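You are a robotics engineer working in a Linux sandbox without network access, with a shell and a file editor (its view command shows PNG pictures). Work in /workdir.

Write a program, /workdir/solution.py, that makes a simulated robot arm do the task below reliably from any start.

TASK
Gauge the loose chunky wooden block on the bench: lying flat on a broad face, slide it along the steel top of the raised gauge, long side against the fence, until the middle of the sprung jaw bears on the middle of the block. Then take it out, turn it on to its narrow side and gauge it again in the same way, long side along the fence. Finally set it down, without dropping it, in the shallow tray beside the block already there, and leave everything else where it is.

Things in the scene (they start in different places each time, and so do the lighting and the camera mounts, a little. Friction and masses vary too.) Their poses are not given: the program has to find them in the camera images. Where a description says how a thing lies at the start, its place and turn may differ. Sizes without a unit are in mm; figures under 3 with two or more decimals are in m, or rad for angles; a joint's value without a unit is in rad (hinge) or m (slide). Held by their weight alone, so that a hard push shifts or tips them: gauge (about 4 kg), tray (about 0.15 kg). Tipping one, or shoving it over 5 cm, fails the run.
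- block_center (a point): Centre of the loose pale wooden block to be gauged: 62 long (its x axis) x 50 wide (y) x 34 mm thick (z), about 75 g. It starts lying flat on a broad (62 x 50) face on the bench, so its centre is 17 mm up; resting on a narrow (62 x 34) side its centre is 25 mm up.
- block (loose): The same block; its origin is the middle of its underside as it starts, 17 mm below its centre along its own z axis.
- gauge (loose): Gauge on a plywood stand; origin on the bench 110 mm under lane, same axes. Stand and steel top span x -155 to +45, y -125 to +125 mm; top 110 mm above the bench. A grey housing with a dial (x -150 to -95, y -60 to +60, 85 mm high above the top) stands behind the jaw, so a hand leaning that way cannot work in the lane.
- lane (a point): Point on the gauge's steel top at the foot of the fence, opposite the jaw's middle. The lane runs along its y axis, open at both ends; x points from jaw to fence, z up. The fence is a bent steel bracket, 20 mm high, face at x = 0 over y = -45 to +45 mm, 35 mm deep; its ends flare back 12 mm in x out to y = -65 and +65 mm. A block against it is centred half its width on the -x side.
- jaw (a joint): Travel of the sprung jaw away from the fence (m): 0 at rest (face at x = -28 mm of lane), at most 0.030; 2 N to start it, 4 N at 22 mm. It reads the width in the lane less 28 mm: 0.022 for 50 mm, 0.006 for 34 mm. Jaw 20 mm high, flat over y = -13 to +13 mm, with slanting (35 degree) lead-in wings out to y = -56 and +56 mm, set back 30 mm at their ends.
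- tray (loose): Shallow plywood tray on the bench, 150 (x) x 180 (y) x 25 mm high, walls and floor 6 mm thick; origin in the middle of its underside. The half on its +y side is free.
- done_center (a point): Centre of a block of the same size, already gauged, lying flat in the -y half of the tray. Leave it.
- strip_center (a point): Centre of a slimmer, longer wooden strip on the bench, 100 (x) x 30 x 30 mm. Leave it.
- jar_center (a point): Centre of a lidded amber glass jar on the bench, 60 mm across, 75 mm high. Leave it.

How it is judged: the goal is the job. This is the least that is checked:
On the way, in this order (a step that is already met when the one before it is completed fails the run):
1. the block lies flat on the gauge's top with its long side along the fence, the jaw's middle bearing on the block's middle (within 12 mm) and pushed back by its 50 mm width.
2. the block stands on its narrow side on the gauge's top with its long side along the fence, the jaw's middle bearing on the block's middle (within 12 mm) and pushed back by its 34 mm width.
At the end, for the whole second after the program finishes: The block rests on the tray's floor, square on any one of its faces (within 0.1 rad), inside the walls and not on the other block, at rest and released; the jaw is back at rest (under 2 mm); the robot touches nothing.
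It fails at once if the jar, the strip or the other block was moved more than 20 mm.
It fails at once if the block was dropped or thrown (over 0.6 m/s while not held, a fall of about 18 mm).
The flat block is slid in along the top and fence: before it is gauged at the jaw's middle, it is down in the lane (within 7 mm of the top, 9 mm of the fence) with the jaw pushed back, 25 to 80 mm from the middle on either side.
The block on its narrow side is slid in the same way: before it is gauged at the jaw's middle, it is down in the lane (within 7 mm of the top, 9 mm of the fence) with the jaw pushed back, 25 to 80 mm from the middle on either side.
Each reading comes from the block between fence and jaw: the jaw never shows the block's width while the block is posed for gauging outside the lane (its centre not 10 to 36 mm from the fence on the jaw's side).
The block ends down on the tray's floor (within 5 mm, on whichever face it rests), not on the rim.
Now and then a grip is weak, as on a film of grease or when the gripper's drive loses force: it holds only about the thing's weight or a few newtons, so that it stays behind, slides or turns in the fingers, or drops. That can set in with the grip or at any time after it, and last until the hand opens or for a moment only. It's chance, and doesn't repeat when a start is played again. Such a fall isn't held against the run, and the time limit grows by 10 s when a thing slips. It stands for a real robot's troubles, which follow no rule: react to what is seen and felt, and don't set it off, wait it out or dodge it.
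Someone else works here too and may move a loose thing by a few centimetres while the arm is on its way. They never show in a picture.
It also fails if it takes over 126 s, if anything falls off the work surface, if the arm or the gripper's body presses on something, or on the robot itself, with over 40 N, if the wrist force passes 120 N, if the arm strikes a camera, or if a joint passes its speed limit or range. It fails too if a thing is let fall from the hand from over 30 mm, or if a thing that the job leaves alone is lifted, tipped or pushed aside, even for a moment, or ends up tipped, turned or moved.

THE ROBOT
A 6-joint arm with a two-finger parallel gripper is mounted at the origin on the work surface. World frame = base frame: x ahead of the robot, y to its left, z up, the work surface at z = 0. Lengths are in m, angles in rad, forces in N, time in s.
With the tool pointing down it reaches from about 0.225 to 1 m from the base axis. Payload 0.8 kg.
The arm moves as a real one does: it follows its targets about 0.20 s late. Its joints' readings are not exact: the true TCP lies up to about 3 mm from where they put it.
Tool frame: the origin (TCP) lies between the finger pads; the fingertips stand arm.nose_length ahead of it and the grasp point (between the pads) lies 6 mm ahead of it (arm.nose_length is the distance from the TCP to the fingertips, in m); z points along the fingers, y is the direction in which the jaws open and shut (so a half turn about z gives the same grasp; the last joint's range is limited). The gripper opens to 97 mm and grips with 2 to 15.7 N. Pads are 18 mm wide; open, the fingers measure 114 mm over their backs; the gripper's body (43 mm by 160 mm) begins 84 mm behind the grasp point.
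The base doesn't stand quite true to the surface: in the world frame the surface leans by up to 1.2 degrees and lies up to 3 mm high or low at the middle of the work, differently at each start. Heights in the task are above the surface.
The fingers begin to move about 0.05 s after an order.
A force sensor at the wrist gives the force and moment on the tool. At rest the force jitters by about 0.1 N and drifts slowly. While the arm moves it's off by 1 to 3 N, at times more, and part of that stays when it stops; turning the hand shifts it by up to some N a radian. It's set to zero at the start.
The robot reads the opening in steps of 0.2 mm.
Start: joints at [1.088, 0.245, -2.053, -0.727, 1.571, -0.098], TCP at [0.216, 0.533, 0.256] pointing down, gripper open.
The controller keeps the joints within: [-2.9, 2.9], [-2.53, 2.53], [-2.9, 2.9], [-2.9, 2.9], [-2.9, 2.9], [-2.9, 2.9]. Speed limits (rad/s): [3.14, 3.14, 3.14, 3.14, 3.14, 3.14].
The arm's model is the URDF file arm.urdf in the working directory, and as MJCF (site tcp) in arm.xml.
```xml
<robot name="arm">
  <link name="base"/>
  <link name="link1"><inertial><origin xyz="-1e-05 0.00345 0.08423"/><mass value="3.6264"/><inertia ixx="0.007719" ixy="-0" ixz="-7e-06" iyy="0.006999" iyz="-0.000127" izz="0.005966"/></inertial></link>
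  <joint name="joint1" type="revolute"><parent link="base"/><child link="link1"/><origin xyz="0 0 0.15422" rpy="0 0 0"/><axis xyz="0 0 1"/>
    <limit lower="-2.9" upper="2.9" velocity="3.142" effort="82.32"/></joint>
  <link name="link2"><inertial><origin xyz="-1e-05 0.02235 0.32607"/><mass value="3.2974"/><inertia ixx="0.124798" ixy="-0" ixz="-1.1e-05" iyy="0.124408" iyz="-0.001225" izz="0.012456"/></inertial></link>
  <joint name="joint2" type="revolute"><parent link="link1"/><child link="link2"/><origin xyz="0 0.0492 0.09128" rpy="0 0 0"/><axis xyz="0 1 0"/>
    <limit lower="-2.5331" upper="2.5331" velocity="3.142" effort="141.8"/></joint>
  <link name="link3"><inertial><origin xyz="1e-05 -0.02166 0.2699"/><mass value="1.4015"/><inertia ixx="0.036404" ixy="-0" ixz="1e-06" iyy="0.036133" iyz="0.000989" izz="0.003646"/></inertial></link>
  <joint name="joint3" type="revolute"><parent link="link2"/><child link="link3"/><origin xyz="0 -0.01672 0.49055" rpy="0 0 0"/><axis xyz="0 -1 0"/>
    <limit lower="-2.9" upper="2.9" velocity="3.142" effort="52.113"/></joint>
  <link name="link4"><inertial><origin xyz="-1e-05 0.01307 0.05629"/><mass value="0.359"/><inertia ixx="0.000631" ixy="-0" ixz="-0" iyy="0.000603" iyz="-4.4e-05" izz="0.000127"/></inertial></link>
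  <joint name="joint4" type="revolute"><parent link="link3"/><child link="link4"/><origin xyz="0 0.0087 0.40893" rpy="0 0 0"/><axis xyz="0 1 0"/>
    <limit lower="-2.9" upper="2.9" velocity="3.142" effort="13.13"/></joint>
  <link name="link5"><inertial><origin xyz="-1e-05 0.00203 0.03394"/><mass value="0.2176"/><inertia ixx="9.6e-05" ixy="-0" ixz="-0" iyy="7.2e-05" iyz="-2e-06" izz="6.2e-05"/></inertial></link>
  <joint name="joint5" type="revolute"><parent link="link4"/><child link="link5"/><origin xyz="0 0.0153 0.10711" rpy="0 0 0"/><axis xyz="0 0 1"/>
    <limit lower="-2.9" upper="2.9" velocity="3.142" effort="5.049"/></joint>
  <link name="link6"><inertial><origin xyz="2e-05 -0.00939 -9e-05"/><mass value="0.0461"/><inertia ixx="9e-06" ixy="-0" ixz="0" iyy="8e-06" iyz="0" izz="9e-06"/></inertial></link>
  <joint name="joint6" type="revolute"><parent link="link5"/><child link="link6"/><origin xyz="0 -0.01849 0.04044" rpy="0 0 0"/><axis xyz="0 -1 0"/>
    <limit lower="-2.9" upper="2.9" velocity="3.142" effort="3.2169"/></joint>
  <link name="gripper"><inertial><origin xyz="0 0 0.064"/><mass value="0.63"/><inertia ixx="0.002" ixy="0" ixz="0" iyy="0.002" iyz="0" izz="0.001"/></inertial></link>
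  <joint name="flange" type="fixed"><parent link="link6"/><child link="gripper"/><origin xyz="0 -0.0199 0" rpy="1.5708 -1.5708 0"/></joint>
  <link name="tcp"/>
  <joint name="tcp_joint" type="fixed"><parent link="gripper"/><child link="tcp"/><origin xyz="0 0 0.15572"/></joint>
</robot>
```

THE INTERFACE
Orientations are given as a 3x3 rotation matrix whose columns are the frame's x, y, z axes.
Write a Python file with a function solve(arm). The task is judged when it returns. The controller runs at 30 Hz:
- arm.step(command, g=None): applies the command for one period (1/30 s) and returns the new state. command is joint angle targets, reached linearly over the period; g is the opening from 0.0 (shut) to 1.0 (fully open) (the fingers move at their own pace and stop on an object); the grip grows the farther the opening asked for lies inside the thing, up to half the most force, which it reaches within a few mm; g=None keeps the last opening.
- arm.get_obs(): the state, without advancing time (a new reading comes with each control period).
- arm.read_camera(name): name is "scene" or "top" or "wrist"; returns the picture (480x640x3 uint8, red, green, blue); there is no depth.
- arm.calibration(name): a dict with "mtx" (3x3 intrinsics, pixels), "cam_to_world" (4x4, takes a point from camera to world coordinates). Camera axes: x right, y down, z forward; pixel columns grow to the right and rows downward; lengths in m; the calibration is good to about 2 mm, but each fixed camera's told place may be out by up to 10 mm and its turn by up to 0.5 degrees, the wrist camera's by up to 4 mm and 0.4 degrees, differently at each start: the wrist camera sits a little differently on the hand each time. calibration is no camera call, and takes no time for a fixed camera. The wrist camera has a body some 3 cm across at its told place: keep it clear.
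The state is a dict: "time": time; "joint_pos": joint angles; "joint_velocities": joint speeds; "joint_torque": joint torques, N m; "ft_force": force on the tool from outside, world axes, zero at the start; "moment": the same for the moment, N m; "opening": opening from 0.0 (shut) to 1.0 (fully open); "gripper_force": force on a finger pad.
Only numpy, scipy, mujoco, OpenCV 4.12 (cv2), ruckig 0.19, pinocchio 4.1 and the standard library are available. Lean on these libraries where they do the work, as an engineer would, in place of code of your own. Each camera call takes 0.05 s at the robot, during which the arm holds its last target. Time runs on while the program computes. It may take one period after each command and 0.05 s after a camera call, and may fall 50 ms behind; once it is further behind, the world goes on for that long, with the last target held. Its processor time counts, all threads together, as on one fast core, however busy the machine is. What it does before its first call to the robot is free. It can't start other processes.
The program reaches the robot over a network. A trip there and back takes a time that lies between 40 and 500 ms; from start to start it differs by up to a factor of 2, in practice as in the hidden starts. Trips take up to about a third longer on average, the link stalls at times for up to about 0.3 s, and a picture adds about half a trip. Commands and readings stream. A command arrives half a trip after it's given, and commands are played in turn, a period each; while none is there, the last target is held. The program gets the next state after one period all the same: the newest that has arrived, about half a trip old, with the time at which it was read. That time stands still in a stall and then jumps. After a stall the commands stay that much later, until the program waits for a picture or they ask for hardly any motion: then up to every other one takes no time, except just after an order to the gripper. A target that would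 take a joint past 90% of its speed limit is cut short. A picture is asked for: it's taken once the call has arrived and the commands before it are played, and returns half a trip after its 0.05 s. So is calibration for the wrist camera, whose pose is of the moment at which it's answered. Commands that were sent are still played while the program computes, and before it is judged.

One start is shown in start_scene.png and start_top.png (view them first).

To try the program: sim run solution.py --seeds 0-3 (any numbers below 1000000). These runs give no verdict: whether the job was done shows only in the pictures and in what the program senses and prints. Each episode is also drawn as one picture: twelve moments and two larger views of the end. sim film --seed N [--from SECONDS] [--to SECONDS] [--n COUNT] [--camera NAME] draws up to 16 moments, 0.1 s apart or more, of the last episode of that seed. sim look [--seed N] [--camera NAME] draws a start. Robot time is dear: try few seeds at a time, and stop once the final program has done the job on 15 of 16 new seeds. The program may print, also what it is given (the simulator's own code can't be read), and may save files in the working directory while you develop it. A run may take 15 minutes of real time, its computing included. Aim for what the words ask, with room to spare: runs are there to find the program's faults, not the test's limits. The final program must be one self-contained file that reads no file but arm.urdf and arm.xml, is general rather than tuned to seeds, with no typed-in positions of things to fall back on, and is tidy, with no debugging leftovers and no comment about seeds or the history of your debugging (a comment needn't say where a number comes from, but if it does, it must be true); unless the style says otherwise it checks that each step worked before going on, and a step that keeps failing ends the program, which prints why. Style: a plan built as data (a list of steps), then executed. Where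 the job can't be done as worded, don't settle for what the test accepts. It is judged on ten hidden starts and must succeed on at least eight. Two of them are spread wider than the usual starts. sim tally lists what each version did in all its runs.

```bash
cd /workdir; ls -la; cat arm.xml; sim --help; nproc
```

View /workdir/start_scene.png

View /workdir/start_top.png

```text
total 820
drwxr-xr-x  3 agent agent   4096 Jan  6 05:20 .
drwxr-xr-x 23 root  root    4096 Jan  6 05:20 ..
-rw-r--r--  1 agent agent   3025 Jan  1  1970 arm.urdf
-rw-r--r--  1 agent agent   2066 Jan  1  1970 arm.xml
drwxr-xr-x  2 agent agent   4096 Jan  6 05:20 pics
-rw-r--r--  1 agent agent 415213 Jan  1  1970 start_scene.png
-rw-r--r--  1 agent agent 397897 Jan  1  1970 start_top.png
<mujoco model="arm">
  <compiler angle="radian" eulerseq="XYZ"/>
  <worldbody>
    <body name="link1" pos="0 0 0.15422" euler="0 0 0">
      <joint name="joint1" axis="0 0 1" range="-2.9 2.9" armature="1.65"/>
      <inertial pos="-1e-05 0.00345 0.08423" mass="3.6264" fullinertia="0.007719 0.006999 0.005966 -0 -7e-06 -0.000127"/>
      <body name="link2" pos="0 0.0492 0.09128" euler="0 0 0">
        <joint name="joint2" axis="0 1 0" range="-2.5331 2.5331" armature="4.02"/>
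        <inertial pos="-1e-05 0.02235 0.32607" mass="3.2974" fullinertia="0.124798 0.124408 0.012456 -0 -1.1e-05 -0.001225"/>
        <body name="link3" pos="0 -0.01672 0.49055" euler="0 0 0">
          <joint name="joint3" axis="0 -1 0" range="-2.9 2.9" armature="0.861"/>
          <inertial pos="1e-05 -0.02166 0.2699" mass="1.4015" fullinertia="0.036404 0.036133 0.003646 -0 1e-06 0.000989"/>
          <body name="link4" pos="0 0.0087 0.40893" euler="0 0 0">
            <joint name="joint4" axis="0 1 0" range="-2.9 2.9" armature="0.103"/>
            <inertial pos="-1e-05 0.01307 0.05629" mass="0.359" fullinertia="0.000631 0.000603 0.000127 -0 -0 -4.4e-05"/>
            <body name="link5" pos="0 0.0153 0.10711" euler="0 0 0">
              <joint name="joint5" axis="0 0 1" range="-2.9 2.9" armature="0.012"/>
              <inertial pos="-1e-05 0.00203 0.03394" mass="0.2176" fullinertia="9.6e-05 7.2e-05 6.2e-05 -0 -0 -2e-06"/>
              <body name="link6" pos="0 -0.01849 0.04044" euler="0 0 0">
                <joint name="joint6" axis="0 -1 0" range="-2.9 2.9" armature="0.00462"/>
                <inertial pos="2e-05 -0.00939 -9e-05" mass="0.0461" fullinertia="9e-06 8e-06 9e-06 -0 0 0"/>
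                <body name="gripper" pos="0 -0.0199 0" euler="1.5708 -1.5708 0">
                  <inertial pos="0 0 0.064" mass="0.63" diaginertia="0.002 0.002 0.001"/>
                  <site name="tcp" pos="0 0 0.15572"/>
                </body>
              </body>
            </body>
          </body>
        </body>
      </body>
    </body>
  </worldbody>
</mujoco>usage: sim [-h] {run,look,film,tally} ...

positional arguments:
  {run,look,film,tally}

options:
  -h, --help            show this help message and exit
4
```

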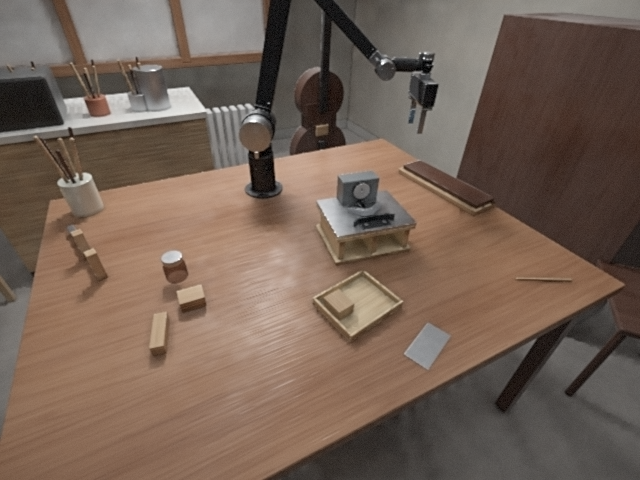

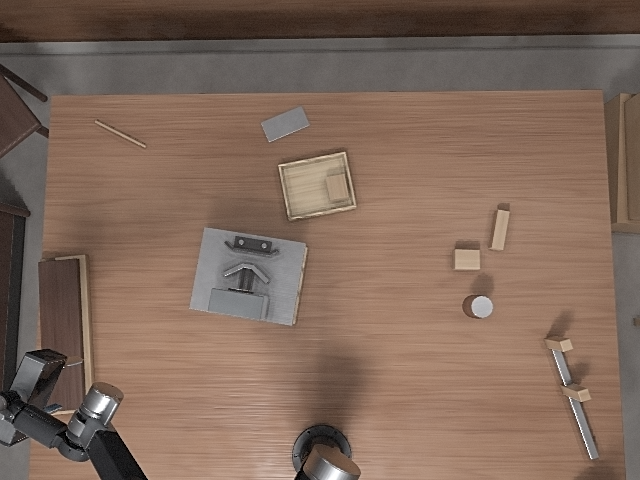

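```bash
cd /workdir; for c in run look film tally; do sim $c --help; done; for s in 0 1 2 3 4 5 6 7; do sim look --seed $s --camera top; done; sim look --seed 0 --camera wrist; ls pics; python -c "import cv2,mujoco;print(mujoco.__version__)"; python -c "import matplotlib"
```

```text
usage: sim run [-h] [--seeds SEEDS] [--film] program

positional arguments:
  program

options:
  -h, --help     show this help message and exit
  --seeds SEEDS
  --film
usage: sim look [-h] [--seed SEED] [--camera CAMERA]

options:
  -h, --help       show this help message and exit
  --seed SEED
  --camera CAMERA
usage: sim film [-h] [--seed SEED] [--from START] [--to STOP] [--n N]
                [--camera CAMERA]

options:
  -h, --help       show this help message and exit
  --seed SEED
  --from START
  --to STOP
  --n N
  --camera CAMERA
usage: sim tally [-h] [program]

positional arguments:
  program

options:
  -h, --help  show this help message and exit
picture: /workdir/pics/look_1.png
picture: /workdir/pics/look_2.png
picture: /workdir/pics/look_3.png
picture: /workdir/pics/look_4.png
picture: /workdir/pics/look_5.png
picture: /workdir/pics/look_6.png
picture: /workdir/pics/look_7.png
picture: /workdir/pics/look_8.png
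picture: /workdir/pics/look_9.png
look_1.png
look_2.png
look_3.png
look_4.png
look_5.png
look_6.png
look_7.png
look_8.png
look_9.png
3.10.0
Traceback (most recent call last):
  File "<string>", line 1, in <module>
    import matplotlib
ModuleNotFoundError: No module named 'matplotlib'
```

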